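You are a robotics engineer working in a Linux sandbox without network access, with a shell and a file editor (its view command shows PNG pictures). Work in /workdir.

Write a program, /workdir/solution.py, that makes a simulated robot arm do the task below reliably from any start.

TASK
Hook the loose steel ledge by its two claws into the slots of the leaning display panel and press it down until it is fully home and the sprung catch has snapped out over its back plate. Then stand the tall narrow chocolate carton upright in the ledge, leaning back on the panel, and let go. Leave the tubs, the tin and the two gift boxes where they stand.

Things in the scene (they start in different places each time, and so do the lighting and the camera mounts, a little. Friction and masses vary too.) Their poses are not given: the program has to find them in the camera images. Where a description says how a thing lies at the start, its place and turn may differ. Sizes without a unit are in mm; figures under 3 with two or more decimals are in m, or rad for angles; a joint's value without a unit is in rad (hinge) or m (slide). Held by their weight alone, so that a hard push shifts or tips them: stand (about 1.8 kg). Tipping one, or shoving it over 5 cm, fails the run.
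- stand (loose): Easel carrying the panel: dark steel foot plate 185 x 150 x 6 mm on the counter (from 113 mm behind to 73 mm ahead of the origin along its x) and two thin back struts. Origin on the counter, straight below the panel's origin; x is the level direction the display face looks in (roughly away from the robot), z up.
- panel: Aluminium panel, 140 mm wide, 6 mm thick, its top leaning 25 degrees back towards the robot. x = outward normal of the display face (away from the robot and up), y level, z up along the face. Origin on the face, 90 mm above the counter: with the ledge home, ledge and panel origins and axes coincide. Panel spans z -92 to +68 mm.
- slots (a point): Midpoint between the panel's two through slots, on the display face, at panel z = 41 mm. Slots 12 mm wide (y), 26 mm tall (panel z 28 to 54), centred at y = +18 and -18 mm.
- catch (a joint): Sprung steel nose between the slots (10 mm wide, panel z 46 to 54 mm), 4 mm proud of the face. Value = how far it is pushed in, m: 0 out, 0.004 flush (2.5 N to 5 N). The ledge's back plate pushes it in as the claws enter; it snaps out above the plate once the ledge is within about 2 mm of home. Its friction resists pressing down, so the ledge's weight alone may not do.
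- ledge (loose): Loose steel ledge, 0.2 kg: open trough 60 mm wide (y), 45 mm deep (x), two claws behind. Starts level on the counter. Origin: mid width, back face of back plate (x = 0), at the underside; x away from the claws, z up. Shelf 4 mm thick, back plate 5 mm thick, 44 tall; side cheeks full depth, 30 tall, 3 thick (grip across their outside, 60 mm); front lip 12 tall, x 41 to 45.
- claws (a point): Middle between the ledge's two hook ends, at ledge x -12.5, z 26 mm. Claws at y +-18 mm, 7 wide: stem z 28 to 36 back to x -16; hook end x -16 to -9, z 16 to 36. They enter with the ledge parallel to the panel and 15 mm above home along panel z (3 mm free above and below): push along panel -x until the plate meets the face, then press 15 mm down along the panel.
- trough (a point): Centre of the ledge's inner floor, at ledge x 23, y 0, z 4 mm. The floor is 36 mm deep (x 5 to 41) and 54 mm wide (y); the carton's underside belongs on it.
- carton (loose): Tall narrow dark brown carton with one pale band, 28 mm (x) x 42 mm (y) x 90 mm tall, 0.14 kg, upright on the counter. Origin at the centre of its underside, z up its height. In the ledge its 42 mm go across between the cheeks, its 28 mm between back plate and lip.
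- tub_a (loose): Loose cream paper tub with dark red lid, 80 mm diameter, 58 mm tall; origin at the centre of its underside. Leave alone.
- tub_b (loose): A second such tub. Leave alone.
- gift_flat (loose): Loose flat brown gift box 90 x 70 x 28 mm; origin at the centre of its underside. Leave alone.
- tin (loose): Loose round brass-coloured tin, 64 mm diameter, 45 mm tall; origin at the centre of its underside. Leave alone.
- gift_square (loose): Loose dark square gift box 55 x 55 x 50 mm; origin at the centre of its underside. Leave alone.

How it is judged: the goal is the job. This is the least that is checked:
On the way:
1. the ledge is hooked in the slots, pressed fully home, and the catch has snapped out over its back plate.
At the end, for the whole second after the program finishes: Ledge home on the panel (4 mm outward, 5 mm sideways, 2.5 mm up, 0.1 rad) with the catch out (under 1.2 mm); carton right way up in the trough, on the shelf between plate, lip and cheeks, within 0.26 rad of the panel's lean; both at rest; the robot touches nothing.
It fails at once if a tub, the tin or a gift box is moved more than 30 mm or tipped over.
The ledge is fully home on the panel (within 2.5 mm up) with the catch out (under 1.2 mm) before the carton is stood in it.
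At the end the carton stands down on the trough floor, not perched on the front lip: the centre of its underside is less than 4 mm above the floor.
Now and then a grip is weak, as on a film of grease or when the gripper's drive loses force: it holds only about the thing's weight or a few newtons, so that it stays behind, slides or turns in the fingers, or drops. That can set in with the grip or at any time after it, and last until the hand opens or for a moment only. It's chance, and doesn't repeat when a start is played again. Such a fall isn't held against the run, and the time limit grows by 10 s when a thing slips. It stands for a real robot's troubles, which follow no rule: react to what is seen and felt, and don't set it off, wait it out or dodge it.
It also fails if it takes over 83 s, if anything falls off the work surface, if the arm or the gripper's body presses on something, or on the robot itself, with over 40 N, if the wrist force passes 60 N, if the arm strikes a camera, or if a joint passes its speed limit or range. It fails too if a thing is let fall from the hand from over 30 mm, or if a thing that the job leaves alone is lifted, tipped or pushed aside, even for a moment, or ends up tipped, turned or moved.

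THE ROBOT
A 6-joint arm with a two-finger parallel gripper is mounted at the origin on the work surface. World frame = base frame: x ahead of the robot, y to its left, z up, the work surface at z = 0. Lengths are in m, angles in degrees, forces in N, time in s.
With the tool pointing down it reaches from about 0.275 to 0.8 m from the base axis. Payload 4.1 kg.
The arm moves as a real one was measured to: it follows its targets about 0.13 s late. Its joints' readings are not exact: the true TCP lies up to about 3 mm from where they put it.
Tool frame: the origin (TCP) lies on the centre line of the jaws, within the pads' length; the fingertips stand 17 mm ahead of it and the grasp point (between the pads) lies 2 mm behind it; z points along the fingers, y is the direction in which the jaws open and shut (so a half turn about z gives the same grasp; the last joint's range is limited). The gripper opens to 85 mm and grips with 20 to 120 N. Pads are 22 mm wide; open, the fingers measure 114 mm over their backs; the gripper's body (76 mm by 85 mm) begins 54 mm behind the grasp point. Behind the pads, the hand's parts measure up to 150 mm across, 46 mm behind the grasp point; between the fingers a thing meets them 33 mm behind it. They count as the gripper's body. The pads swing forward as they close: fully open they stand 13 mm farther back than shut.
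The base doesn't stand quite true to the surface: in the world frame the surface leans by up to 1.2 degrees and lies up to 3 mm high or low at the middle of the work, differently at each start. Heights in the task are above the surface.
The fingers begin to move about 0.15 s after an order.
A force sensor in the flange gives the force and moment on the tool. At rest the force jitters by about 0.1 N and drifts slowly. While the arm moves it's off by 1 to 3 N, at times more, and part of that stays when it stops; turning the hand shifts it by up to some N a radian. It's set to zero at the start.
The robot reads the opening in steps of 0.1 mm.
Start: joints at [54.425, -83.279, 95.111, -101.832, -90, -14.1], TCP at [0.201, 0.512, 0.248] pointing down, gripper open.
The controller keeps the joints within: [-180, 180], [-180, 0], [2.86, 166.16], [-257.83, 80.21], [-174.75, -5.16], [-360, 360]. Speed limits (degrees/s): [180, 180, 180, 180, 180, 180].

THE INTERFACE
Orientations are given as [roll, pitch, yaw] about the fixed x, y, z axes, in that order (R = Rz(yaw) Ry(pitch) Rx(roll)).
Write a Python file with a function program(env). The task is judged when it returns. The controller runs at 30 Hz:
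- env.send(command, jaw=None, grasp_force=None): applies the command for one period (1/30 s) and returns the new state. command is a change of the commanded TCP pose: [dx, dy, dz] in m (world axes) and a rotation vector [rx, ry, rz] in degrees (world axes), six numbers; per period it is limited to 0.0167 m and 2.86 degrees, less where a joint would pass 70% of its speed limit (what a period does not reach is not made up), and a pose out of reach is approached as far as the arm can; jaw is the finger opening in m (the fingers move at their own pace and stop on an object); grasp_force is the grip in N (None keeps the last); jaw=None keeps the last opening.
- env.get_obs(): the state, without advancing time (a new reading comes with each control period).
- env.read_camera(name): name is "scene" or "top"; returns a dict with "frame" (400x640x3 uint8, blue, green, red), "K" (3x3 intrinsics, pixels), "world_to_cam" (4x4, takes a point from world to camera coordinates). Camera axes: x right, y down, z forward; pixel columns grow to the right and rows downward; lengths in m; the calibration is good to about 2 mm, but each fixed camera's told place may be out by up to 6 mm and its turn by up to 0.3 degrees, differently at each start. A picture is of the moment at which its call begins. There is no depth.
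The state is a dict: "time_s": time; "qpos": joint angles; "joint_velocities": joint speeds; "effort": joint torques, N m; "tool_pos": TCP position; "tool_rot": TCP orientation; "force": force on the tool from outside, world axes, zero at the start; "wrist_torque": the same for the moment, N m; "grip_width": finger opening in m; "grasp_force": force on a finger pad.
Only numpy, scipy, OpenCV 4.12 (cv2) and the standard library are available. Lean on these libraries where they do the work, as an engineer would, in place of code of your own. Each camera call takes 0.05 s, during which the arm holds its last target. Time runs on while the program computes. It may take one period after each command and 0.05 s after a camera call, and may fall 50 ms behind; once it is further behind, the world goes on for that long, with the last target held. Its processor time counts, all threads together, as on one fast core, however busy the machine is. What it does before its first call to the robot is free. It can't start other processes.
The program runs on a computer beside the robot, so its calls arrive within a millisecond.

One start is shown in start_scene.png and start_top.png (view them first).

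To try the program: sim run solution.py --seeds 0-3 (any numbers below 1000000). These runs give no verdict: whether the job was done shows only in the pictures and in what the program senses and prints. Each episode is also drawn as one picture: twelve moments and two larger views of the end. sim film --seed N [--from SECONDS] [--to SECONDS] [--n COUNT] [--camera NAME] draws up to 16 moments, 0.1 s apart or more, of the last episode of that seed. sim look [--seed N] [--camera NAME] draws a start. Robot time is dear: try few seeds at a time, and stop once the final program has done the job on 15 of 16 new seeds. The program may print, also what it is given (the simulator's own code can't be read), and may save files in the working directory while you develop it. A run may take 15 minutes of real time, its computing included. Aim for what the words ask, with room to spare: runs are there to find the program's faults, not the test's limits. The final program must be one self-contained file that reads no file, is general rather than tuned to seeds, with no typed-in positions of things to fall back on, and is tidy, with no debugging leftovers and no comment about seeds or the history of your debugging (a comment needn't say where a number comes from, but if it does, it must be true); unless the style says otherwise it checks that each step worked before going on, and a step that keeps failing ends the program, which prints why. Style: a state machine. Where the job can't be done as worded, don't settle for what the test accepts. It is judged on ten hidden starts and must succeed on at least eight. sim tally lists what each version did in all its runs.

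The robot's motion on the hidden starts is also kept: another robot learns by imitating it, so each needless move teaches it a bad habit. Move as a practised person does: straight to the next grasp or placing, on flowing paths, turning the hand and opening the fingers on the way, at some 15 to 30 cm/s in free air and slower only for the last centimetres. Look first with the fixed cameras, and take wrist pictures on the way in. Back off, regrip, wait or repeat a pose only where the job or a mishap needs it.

```bash
cd /workdir; ls -la; sim --help; sim tally; nproc; python3 -V
```

View /workdir/start_scene.png

View /workdir/start_top.png

```text
total 644
drwxr-xr-x  3 agent agent   4096 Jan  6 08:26 .
drwxr-xr-x 23 root  root    4096 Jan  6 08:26 ..
drwxr-xr-x  2 agent agent   4096 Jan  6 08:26 pics
-rw-r--r--  1 agent agent 328548 Jan  1  1970 start_scene.png
-rw-r--r--  1 agent agent 312485 Jan  1  1970 start_top.png
usage: sim [-h] {run,look,film,tally} ...

positional arguments:
  {run,look,film,tally}

options:
  -h, --help            show this help message and exit
no runs yet
4
Python 3.13.15
```

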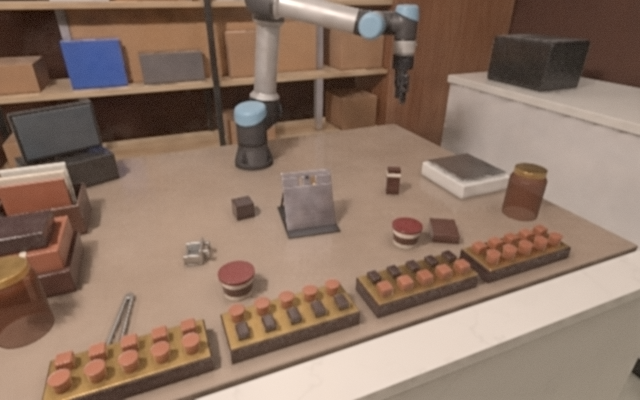

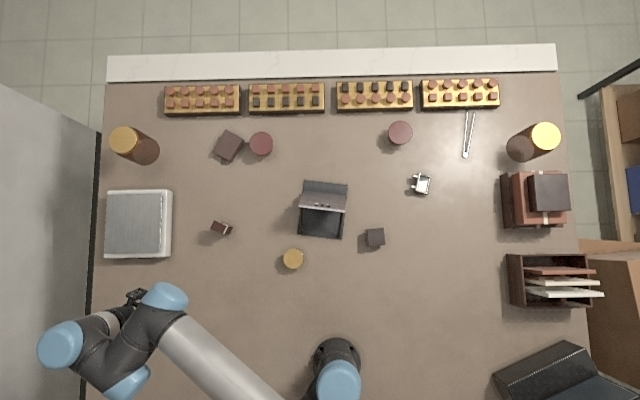

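```bash
cd /workdir; for c in run look film tally; do sim $c --help; done; ls pics; python3 -c "import cv2,scipy,numpy;print(cv2.__version__,scipy.__version__,numpy.__version__)"; pip list 2>/dev/null
```

```bash
cd /workdir; for s in 0 1 2; do sim look --seed $s; done; ls -la pics
```

```text
usage: sim run [-h] [--seeds SEEDS] [--film] program

positional arguments:
  program

options:
  -h, --help     show this help message and exit
  --seeds SEEDS
  --film
usage: sim look [-h] [--seed SEED] [--camera CAMERA]

options:
  -h, --help       show this help message and exit
  --seed SEED
  --camera CAMERA
usage: sim film [-h] [--seed SEED] [--from START] [--to STOP] [--n N]
                [--camera CAMERA]

options:
  -h, --help       show this help message and exit
  --seed SEED
  --from START
  --to STOP
  --n N
  --camera CAMERA
usage: sim tally [-h] [program]

positional arguments:
  program

options:
  -h, --help  show this help message and exit
4.12.0 1.16.1 2.3.5
```

```text
picture: /workdir/pics/look_1.png
picture: /workdir/pics/look_2.png
picture: /workdir/pics/look_3.png
total 1024
drwxr-xr-x 2 agent agent   4096 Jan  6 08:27 .
drwxr-xr-x 3 agent agent   4096 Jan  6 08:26 ..
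-rw-r--r-- 1 agent agent 338811 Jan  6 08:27 look_1.png
-rw-r--r-- 1 agent agent 349279 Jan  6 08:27 look_2.png
-rw-r--r-- 1 agent agent 345851 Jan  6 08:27 look_3.png
```

View /workdir/pics/look_1.png

View /workdir/pics/look_2.png

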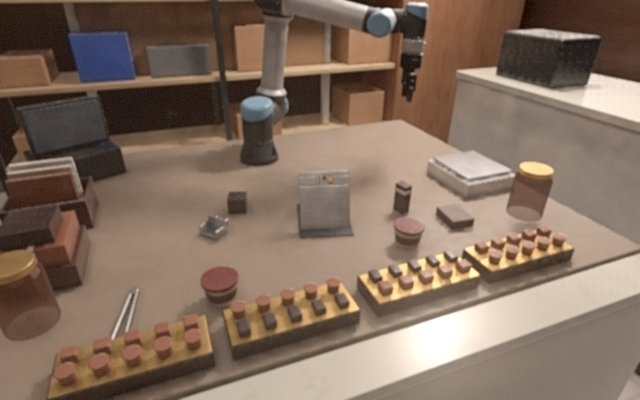

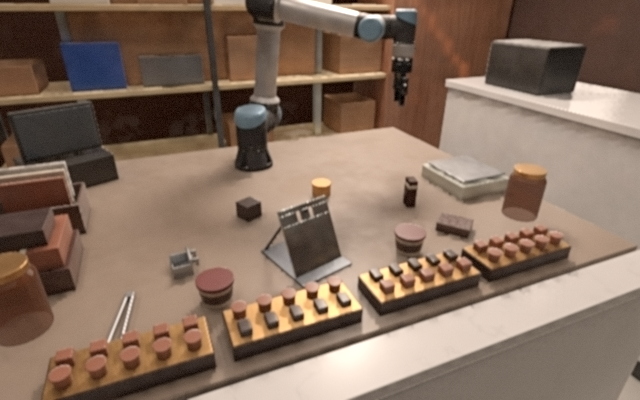

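```bash
cd /workdir; mkdir -p data; cat > grab.py <<'E'
import numpy as np, pickle, time, os
def program(env):
    d={'obs':env.get_obs()}
    for n in ('scene','top'):
        d[n]=[env.read_camera(n) for _ in range(3)]
    k=len(os.listdir('data'))
    pickle.dump(d,open('data/g_%d.pkl'%time.time_ns(),'wb'))
    print(d['obs']); print(d['top'][0]['world_to_cam'][0])
E
time sim run grab.py --seeds 0-3; ls data
```

```text
seed 0: ran (1.6 s)
  peaks (forces smoothed over 0.04 s; joint_speed as a share of its limit): {'wrist_N': 0.02, 'joint_speed': 0.0}
  printed:
    {'time_s': 0.0, 'qpos': array([  54.42503178,  -83.27941552,   95.11145236, -101.83155975,
            -90.00021046,  -14.1009497 ]), 'joint_velocities': array([ 0.08746831, -0.05091687, -0.16619336, -0.09212827, -0.14555958,
            0.0106644 ]), 'effort': array([-5.68676876e-02, -2.83362300e+01, -2.26328357e+01, -2.50449487e+00,
           -1.06423985e-02,  1.43532488e-03]), 'tool_pos': array([0.2013294 , 0.51180452, 0.24830186]), 'tool_rot': array([1.79999912e+02, 5.13988903e-04, 6.85259815e+01]), 'force': array([0., 0., 0.]), 'wrist_torque': array([-4.54392508e-05, -6.39344776e-04,  3.86746304e-04]), 'grasp_force': 0.0, 'grip_width': 0.085396}
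    [-0.00731083 -0.99993017 -0.00928433  0.02249803]
seed 1: ran (1.6 s)
  peaks (forces smoothed over 0.04 s; joint_speed as a share of its limit): {'wrist_N': 0.02, 'joint_speed': 0.0}
  printed:
    {'time_s': 0.0, 'qpos': array([  54.42503178,  -83.27941552,   95.11076481, -101.83224729,
            -90.00021046,  -14.10026216]), 'joint_velocities': array([-0.0213176 ,  0.04538493, -0.19497098,  0.02683581,  0.13548715,
            0.13572561]), 'effort': array([-5.41616386e-01, -2.75837925e+01, -2.27417221e+01, -2.53524911e+00,
           -1.66278588e-02,  3.25537453e-03]), 'tool_pos': array([0.20133354, 0.51181031, 0.24830886]), 'tool_rot': array([ 1.79999577e+02, -8.19680374e-04,  6.85252939e+01]), 'force': array([0., 0., 0.]), 'wrist_torque': array([0.00741037, 0.00493996, 0.00279231]), 'grasp_force': 0.0, 'grip_width': 0.085396}
    [-0.01994714 -0.99979719 -0.00277335  0.04466999]
seed 2: ran (1.6 s)
  peaks (forces smoothed over 0.04 s; joint_speed as a share of its limit): {'wrist_N': 0.02, 'joint_speed': 0.0}
  printed:
    {'time_s': 0.0, 'qpos': array([  54.42571933,  -83.27941552,   95.11145236, -101.83155975,
            -90.00021046,  -14.10026216]), 'joint_velocities': array([-0.04865135, -0.06809857,  0.09226497,  0.05809418,  0.11807283,
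           -0.12661163]), 'effort': array([ 5.92836212e-02, -2.85182203e+01, -2.26057642e+01, -2.49717655e+00,
           -7.89342266e-03, -2.53679803e-03]), 'tool_pos': array([0.20132325, 0.51180694, 0.24830186]), 'tool_rot': array([1.79999912e+02, 5.13987848e-04, 6.85259815e+01]), 'force': array([0., 0., 0.]), 'wrist_torque': array([-0.00011376,  0.00107656,  0.00081183]), 'grasp_force': 0.0, 'grip_width': 0.085396}
    [ 0.01435307 -0.99980363  0.01366338  0.01037112]
seed 3: ran (1.6 s)
  peaks (forces smoothed over 0.04 s; joint_speed as a share of its limit): {'wrist_N': 0.02, 'joint_speed': 0.0}
  printed:
    {'time_s': 0.0, 'qpos': array([  54.42571933,  -83.27941552,   95.11076481, -101.83155975,
            -89.99952291,  -14.10026216]), 'joint_velocities': array([-0.07581528,  0.08484076,  0.03272404,  0.09173517, -0.03643396,
           -0.07274618]), 'effort': array([ 6.09327139e-01, -2.86365437e+01, -2.25869648e+01, -2.48818438e+00,
            2.30503763e-02, -5.10623375e-04]), 'tool_pos': array([0.2013231 , 0.51181201, 0.24830766]), 'tool_rot': array([-1.79999589e+02, -3.20346658e-04,  6.85259815e+01]), 'force': array([0., 0., 0.]), 'wrist_torque': array([-0.00583377,  0.00091373,  0.00444723]), 'grasp_force': 0.0, 'grip_width': 0.085396}
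    [ 0.02339468 -0.99965169 -0.01221464  0.03313867]
4 run
g_1799224062879100993.pkl
g_1799224063154026137.pkl
g_1799224063167002096.pkl
g_1799224063742954502.pkl

real	0m3.859s
user	0m0.025s
sys	0m0.004s
```

```bash
cd /workdir; rm data/*; cat > grab.py <<'E'
import numpy as np, pickle
def program(env):
    d={}
    for n in ('scene','top'):
        d[n]=[env.read_camera(n) for _ in range(2)]
    key='%.6f'%d['top'][0]['world_to_cam'][0,3]
    pickle.dump(d,open('data/k_%s.pkl'%key,'wb'))
    print('KEY',key)
E
cat > grabseeds.sh <<'E'
sim run grab.py --seeds $1 | awk '/^seed/{s=$2; sub(":","",s)} /KEY/{print "mv data/k_"$2".pkl data/s"s".pkl"}' | sh
E
sh grabseeds.sh 0-15; ls data pics
cat > v.py <<'E'
import pickle,numpy as np,cv2
np.set_printoptions(precision=4,suppress=True)
T=[];S=[]
for s in range(16):
    d=pickle.load(open(f'data/s{s}.pkl','rb'))
    if s<2:
      for n in d:
        c=d[n][0];print(n,c['K'],c['world_to_cam'],np.linalg.inv(c['world_to_cam'])[:3,3], (d[n][0]['frame'].astype(float)-d[n][1]['frame']).std())
    T.append(d['top'][0]['frame'][100:310,160:480]);S.append(d['scene'][0]['frame'][130:320,150:490])
for L,n in((T,'T'),(S,'S')):
    cv2.imwrite(f'{n}.png',cv2.resize(np.vstack([np.hstack(L[i*4:i*4+4]) for i in range(4)]),None,fx=1.5,fy=1.5,interpolation=cv2.INTER_CUBIC))
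E
python3 v.py
```

View /workdir/T.png

View /workdir/S.png

```text
data:
s0.pkl
s1.pkl
s10.pkl
s11.pkl
s12.pkl
s13.pkl
s14.pkl
s15.pkl
s2.pkl
s3.pkl
s4.pkl
s5.pkl
s6.pkl
s7.pkl
s8.pkl
s9.pkl

pics:
look_1.png
look_2.png
look_3.png
scene [[399.0835   0.     315.5598]
 [  0.     399.0835 196.8707]
 [  0.       0.       1.    ]] [[ 0.3637  0.9314  0.0149 -0.2244]
 [ 0.4365 -0.1563 -0.886  -0.139 ]
 [-0.8229  0.3288 -0.4634  1.5793]
 [ 0.      0.      0.      1.    ]] [ 1.4419 -0.3319  0.6121] 2.481739602230858
top [[368.3946   0.     318.3147]
 [  0.     368.3946 193.1131]
 [  0.       0.       1.    ]] [[-0.0073 -0.9999 -0.0093  0.0225]
 [-0.9863  0.0087 -0.1649  0.5497]
 [ 0.165   0.008  -0.9863  1.1529]
 [ 0.      0.      0.      1.    ]] [0.352  0.0085 1.2279] 1.8934519444197033
scene [[399.0835   0.     315.5598]
 [  0.     399.0835 196.8707]
 [  0.       0.       1.    ]] [[ 0.3868  0.9222  0.0013 -0.2441]
 [ 0.3943 -0.164  -0.9042 -0.1232]
 [-0.8336  0.3502 -0.4271  1.5725]
 [ 0.      0.      0.      1.    ]] [ 1.4538 -0.3459  0.5605] 2.5788733224519045
top [[368.3946   0.     318.3147]
 [  0.     368.3946 193.1131]
 [  0.       0.       1.    ]] [[-0.0199 -0.9998 -0.0028  0.0447]
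 [-0.9873  0.0201 -0.1575  0.5463]
 [ 0.1575 -0.0004 -0.9875  1.1779]
 [ 0.      0.      0.      1.    ]] [0.3548 0.0341 1.2494] 2.0914670102678627
```

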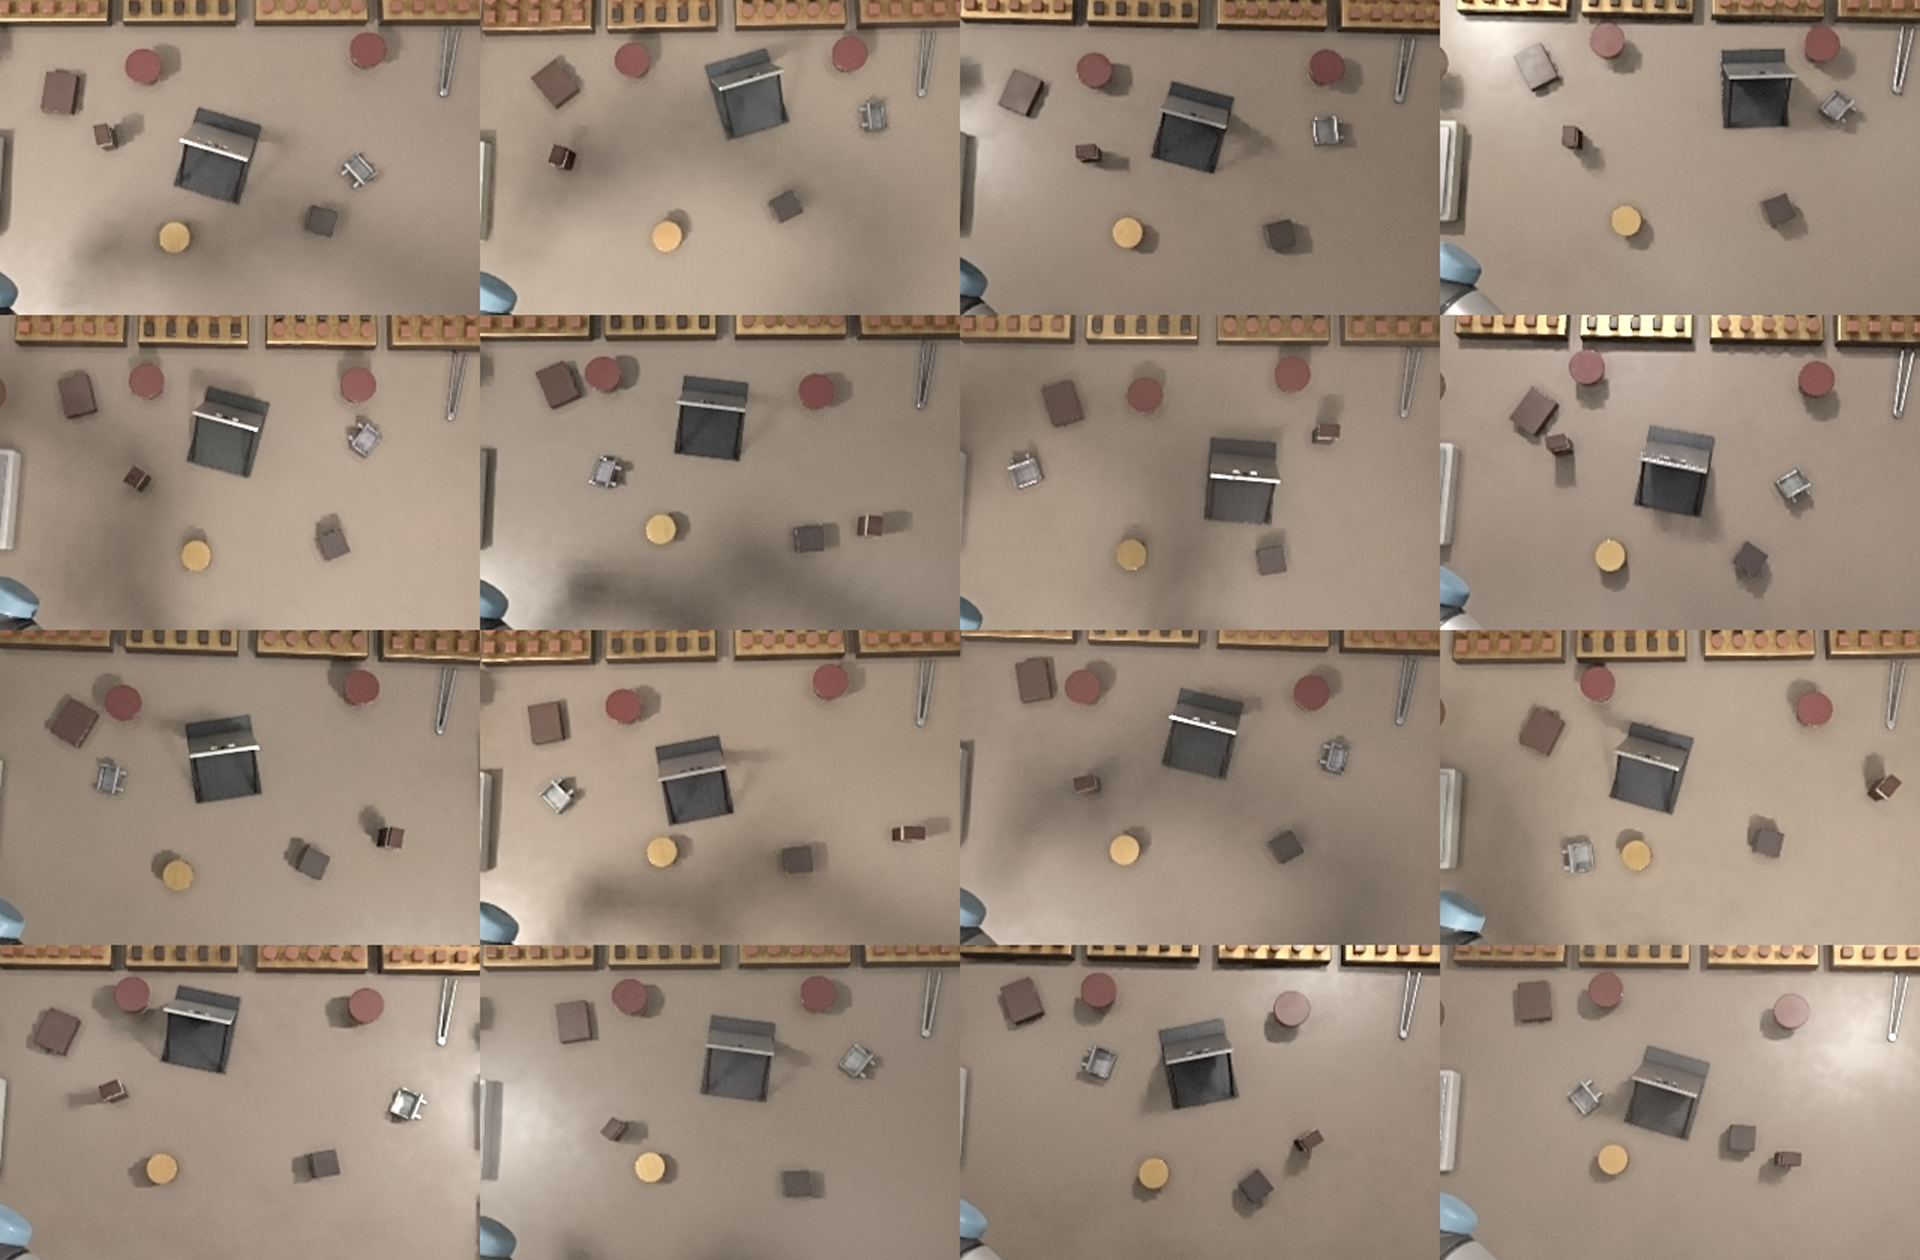

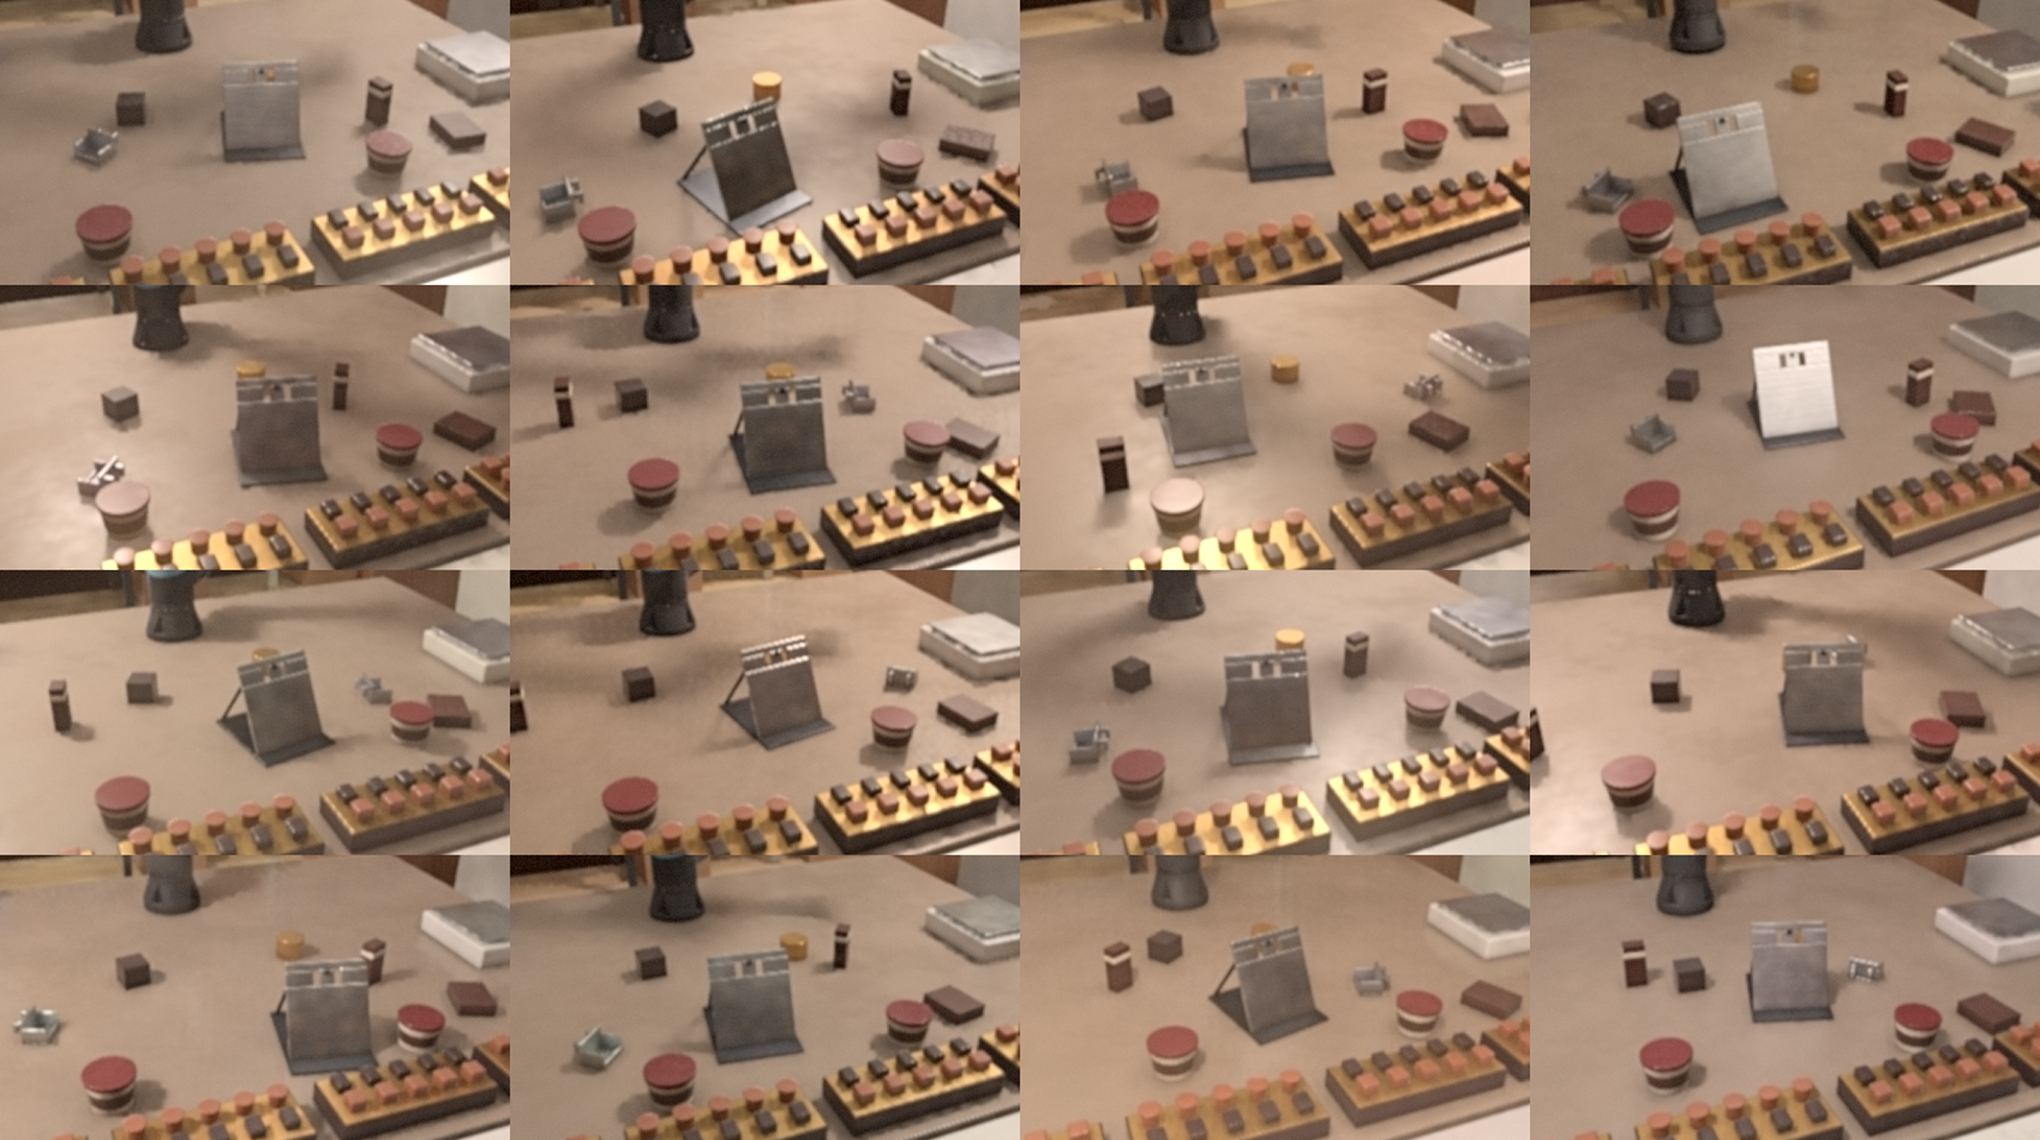

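```bash
cd /workdir; cat > v2.py <<'E'
import pickle,numpy as np,cv2
L={0:(358,170),1:(873,116),2:(1326,130),3:(1836,106),4:(364,438),5:(605,471),6:(1024,471),7:(1793,485),8:(109,777),9:(557,796),10:(1335,757),11:(1578,856),12:(405,1104),13:(857,1060),14:(1098,1062),15:(1584,1097)}
T=[]
for s in range(16):
    d=pickle.load(open(f'data/s{s}.pkl','rb'))
    u,v=L[s];u=int(u/1.5%320+160);v=int(v/1.5%210+100)
    T.append(cv2.resize(d['top'][0]['frame'][v-20:v+20,u-20:u+20],None,fx=8,fy=8,interpolation=cv2.INTER_CUBIC))
cv2.imwrite('T.png',np.vstack([np.hstack(T[i*4:i*4+4]) for i in range(4)]))
d=pickle.load(open(f'data/s0.pkl','rb'));e=pickle.load(open(f'data/s1.pkl','rb'))
f=lambda a:cv2.resize(a,None,fx=7,fy=7,interpolation=cv2.INTER_CUBIC)
cv2.imwrite('S.png',np.vstack([np.hstack([f(d['top'][0]['frame'][160:250,250:360]),f(d['scene'][0]['frame'][160:250,270:380])]),np.hstack([f(e['top'][0]['frame'][120:210,290:400]),f(e['scene'][0]['frame'][190:280,255:365])])]))
E
python3 v2.py
```

View /workdir/T.png

View /workdir/S.png

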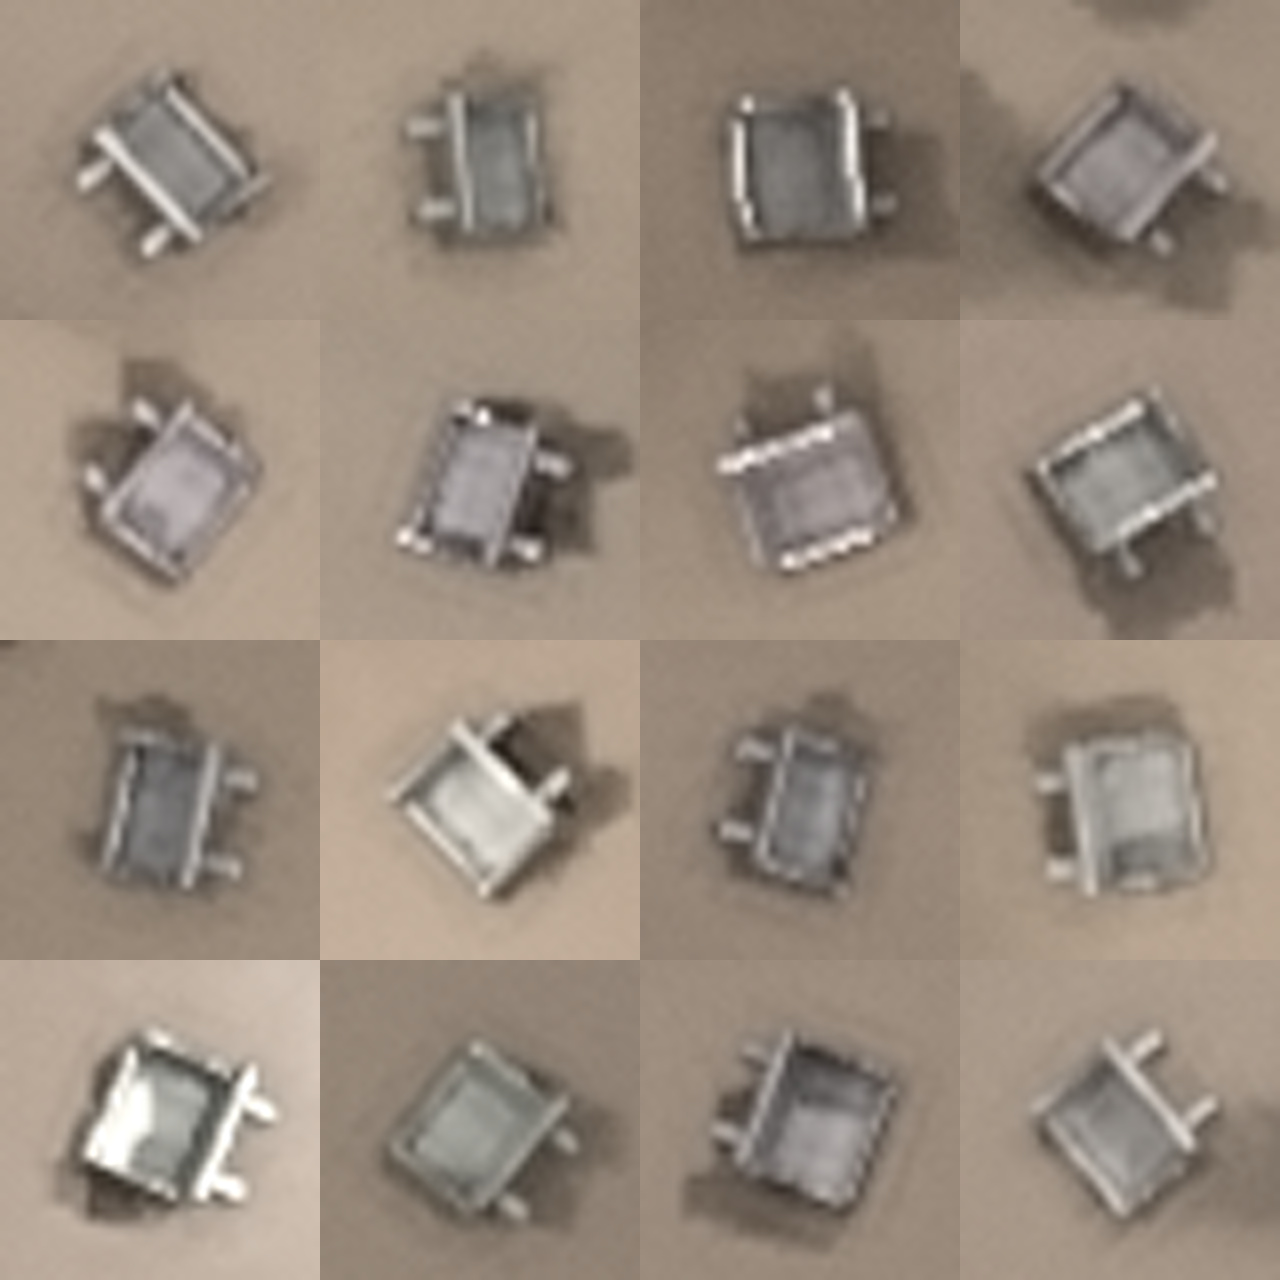

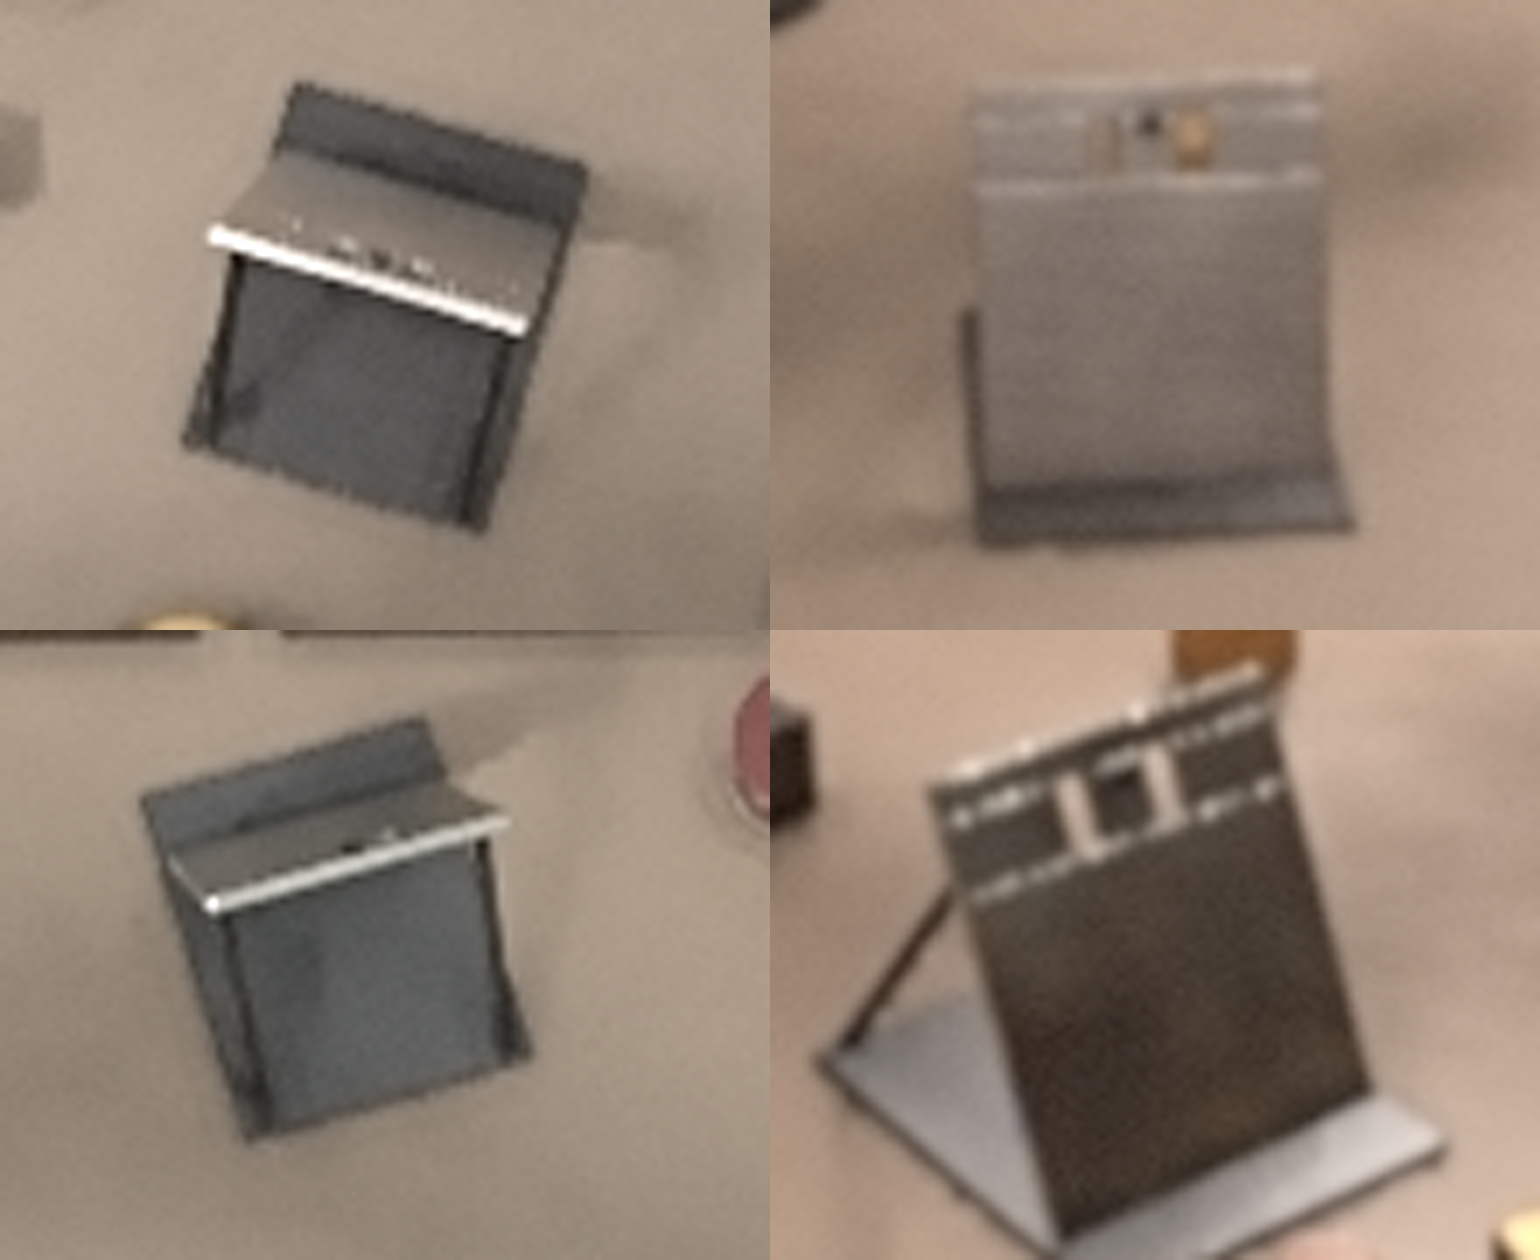

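```bash
cd /workdir; cat > v3.py <<'E'
import pickle,numpy as np,cv2
R=[]
for s in (0,1,3,6,9,14):
    d=pickle.load(open(f'data/s{s}.pkl','rb'))
    a=d['top'][0]['frame'][260:400,0:400];b=d['scene'][0]['frame'][0:180,220:450]
    a=cv2.copyMakeBorder(a,0,40,0,0,0)
    R.append(np.hstack([a,b]))
cv2.imwrite('T.png',cv2.resize(np.hstack([np.vstack(R[:3]),np.vstack(R[3:])]),None,fx=1.6,fy=1.6,interpolation=cv2.INTER_CUBIC))
for s in range(16):
    d=pickle.load(open(f'data/s{s}.pkl','rb'))
    for n in d:
        f=d[n][0]['frame'];h=cv2.cvtColor(f,cv2.COLOR_BGR2HSV)
        m=cv2.inRange(h,(90,50,60),(110,200,255))
        k,l,st,c=cv2.connectedComponentsWithStats(m)
        print(s,n,np.linalg.inv(d[n][0]['world_to_cam'])[:3,3].round(3),[(tuple(c[i].round().astype(int).tolist()),int(st[i,4])) for i in range(1,k) if st[i,4]>80])
E
python3 v3.py
```

View /workdir/T.png

```text
0 scene [ 1.442 -0.332  0.612] []
0 top [0.352 0.009 1.228] [((148, 292), 375), ((51, 332), 465), ((112, 377), 305), ((326, 385), 1062)]
1 scene [ 1.454 -0.346  0.56 ] []
1 top [0.355 0.034 1.249] [((161, 295), 318), ((68, 334), 429), ((133, 375), 168), ((332, 386), 924)]
2 scene [ 1.459 -0.327  0.597] []
2 top [0.341 0.032 1.251] [((160, 284), 314), ((48, 329), 1247), ((111, 372), 544), ((323, 384), 1112)]
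3 scene [ 1.448 -0.338  0.615] []
3 top [0.334 0.026 1.247] [((170, 278), 261), ((60, 318), 1215), ((122, 361), 513), ((331, 380), 1336)]
4 scene [ 1.465 -0.307  0.594] []
4 top [0.35  0.024 1.255] [((156, 287), 225), ((57, 331), 939), ((122, 373), 286), ((322, 371), 90)]
5 scene [ 1.448 -0.348  0.592] []
5 top [0.345 0.023 1.237] [((154, 290), 479), ((59, 330), 526), ((115, 378), 557), ((329, 383), 1247)]
6 scene [ 1.452 -0.333  0.594] []
6 top [0.389 0.014 1.244] [((149, 299), 366), ((45, 344), 1242), ((120, 380), 220)]
7 scene [ 1.43  -0.352  0.578] []
7 top [0.319 0.003 1.23 ] [((157, 281), 538), ((50, 323), 1359), ((112, 368), 601), ((328, 385), 1182)]
8 scene [ 1.479 -0.325  0.568] []
8 top [0.375 0.043 1.243] [((148, 290), 399), ((42, 335), 1404), ((108, 380), 483), ((318, 374), 287)]
9 scene [ 1.457 -0.314  0.576] []
9 top [0.361 0.041 1.253] [((72, 336), 280)]
10 scene [ 1.453 -0.325  0.584] []
10 top [0.388 0.014 1.26 ] [((144, 284), 115), ((60, 319), 487), ((120, 363), 165), ((318, 377), 483)]
11 scene [ 1.432 -0.305  0.605] []
11 top [0.331 0.033 1.253] [((159, 286), 169), ((62, 333), 899), ((119, 382), 110)]
12 scene [ 1.44  -0.313  0.626] []
12 top [0.337 0.051 1.238] [((158, 287), 580), ((47, 333), 1489), ((114, 377), 618), ((324, 384), 1150)]
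13 scene [ 1.473 -0.327  0.59 ] [((112, 77), 201)]
13 top [0.383 0.023 1.255] [((60, 342), 1096), ((330, 383), 1172), ((123, 382), 512)]
14 scene [ 1.455 -0.331  0.604] []
14 top [0.354 0.042 1.242] [((155, 282), 547), ((46, 326), 1404), ((111, 371), 509), ((322, 380), 1328)]
15 scene [ 1.442 -0.359  0.58 ] [((376, 29), 158), ((251, 115), 139)]
15 top [0.337 0.018 1.248] [((161, 279), 311), ((58, 322), 1196), ((114, 369), 288), ((330, 385), 948)]
```

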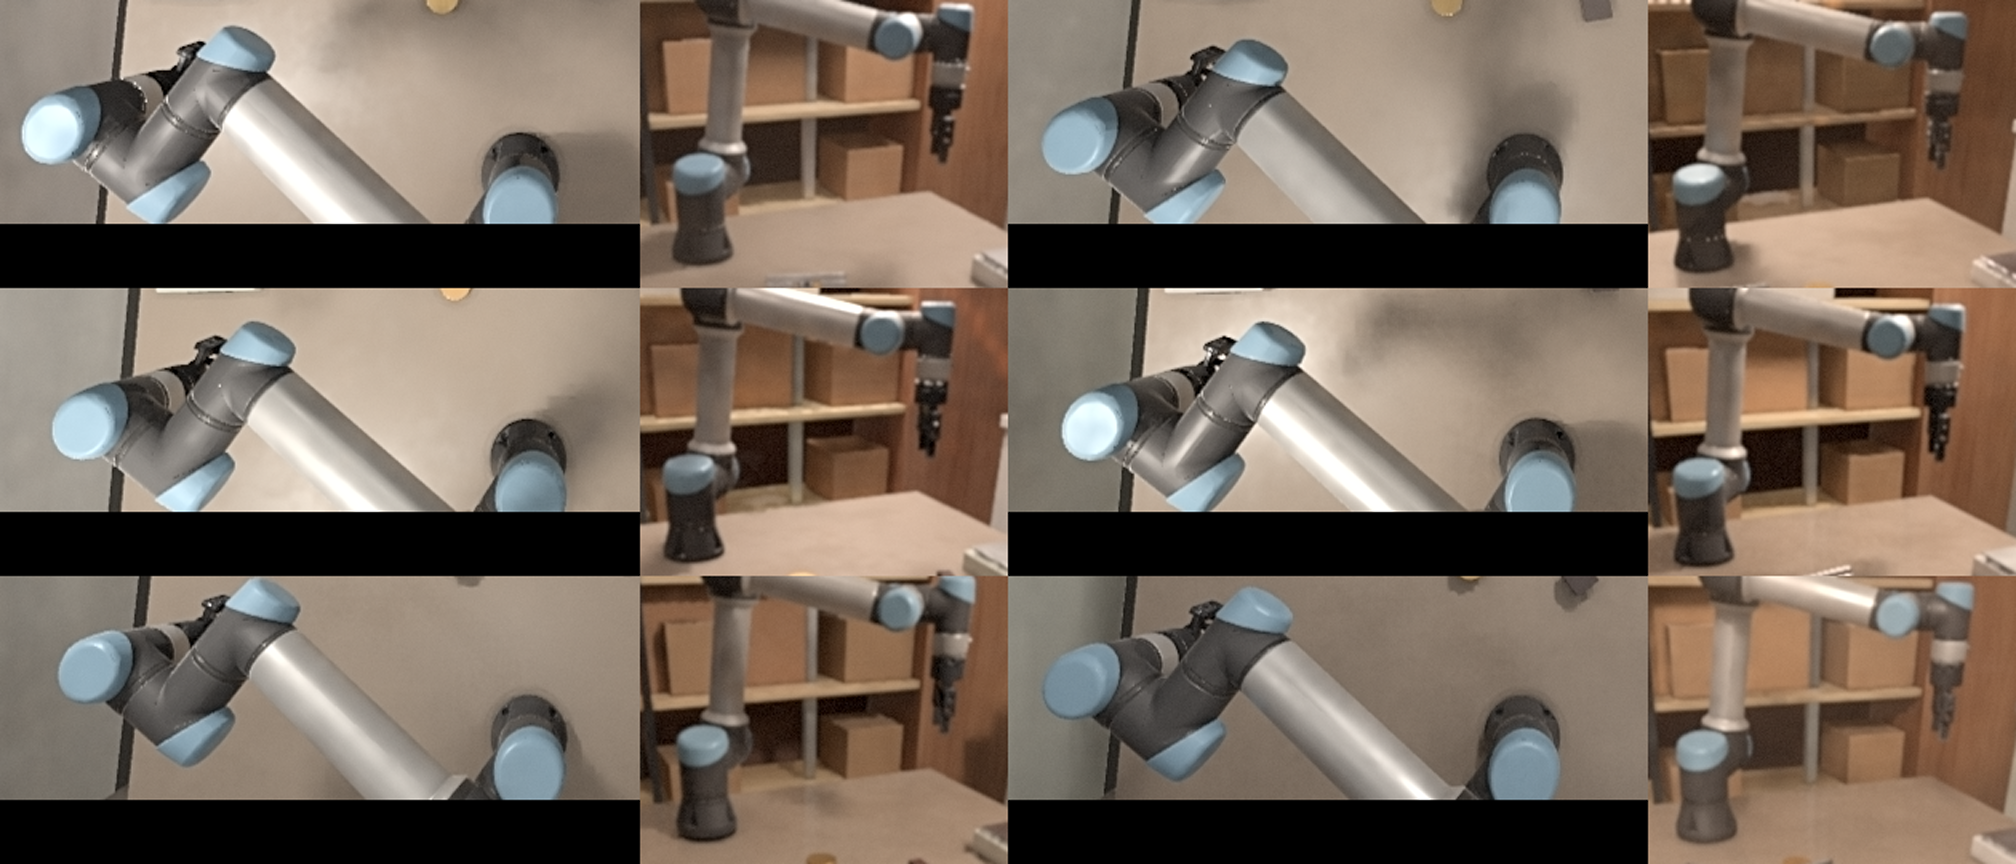

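```bash
cd /workdir; sh grabseeds.sh 16-31; cat > v4.py <<'E'
import pickle,numpy as np,cv2
T=[]
for s in (3,4,6,7,12,13,14,11):
    d=pickle.load(open(f'data/s{s}.pkl','rb'))
    f=d['top'][0]['frame'][100:310,150:490]
    bg=cv2.medianBlur(f,91)
    l=np.log(f+8.)-np.log(bg+8.)
    l=cv2.GaussianBlur(l,(0,0),1)
    g=lambda a:cv2.cvtColor(np.clip(a,0,255).astype('u1'),cv2.COLOR_GRAY2BGR)
    T.append(np.hstack([f,g(128+500*(l[...,0]-l[...,2])),g(128+600*(l[...,2]-l[...,1]))]))
cv2.imwrite('T.png',np.hstack([np.vstack(T[:4]),np.vstack(T[4:])]))
T=[]
for s in range(16,32):
    d=pickle.load(open(f'data/s{s}.pkl','rb'))
    T.append(d['top'][0]['frame'][100:310,150:490])
cv2.imwrite('S.png',cv2.resize(np.vstack([np.hstack(T[i*4:i*4+4]) for i in range(4)]),None,fx=1.4,fy=1.4,interpolation=cv2.INTER_CUBIC))
E
python3 v4.py
```

View /workdir/T.png

View /workdir/S.png

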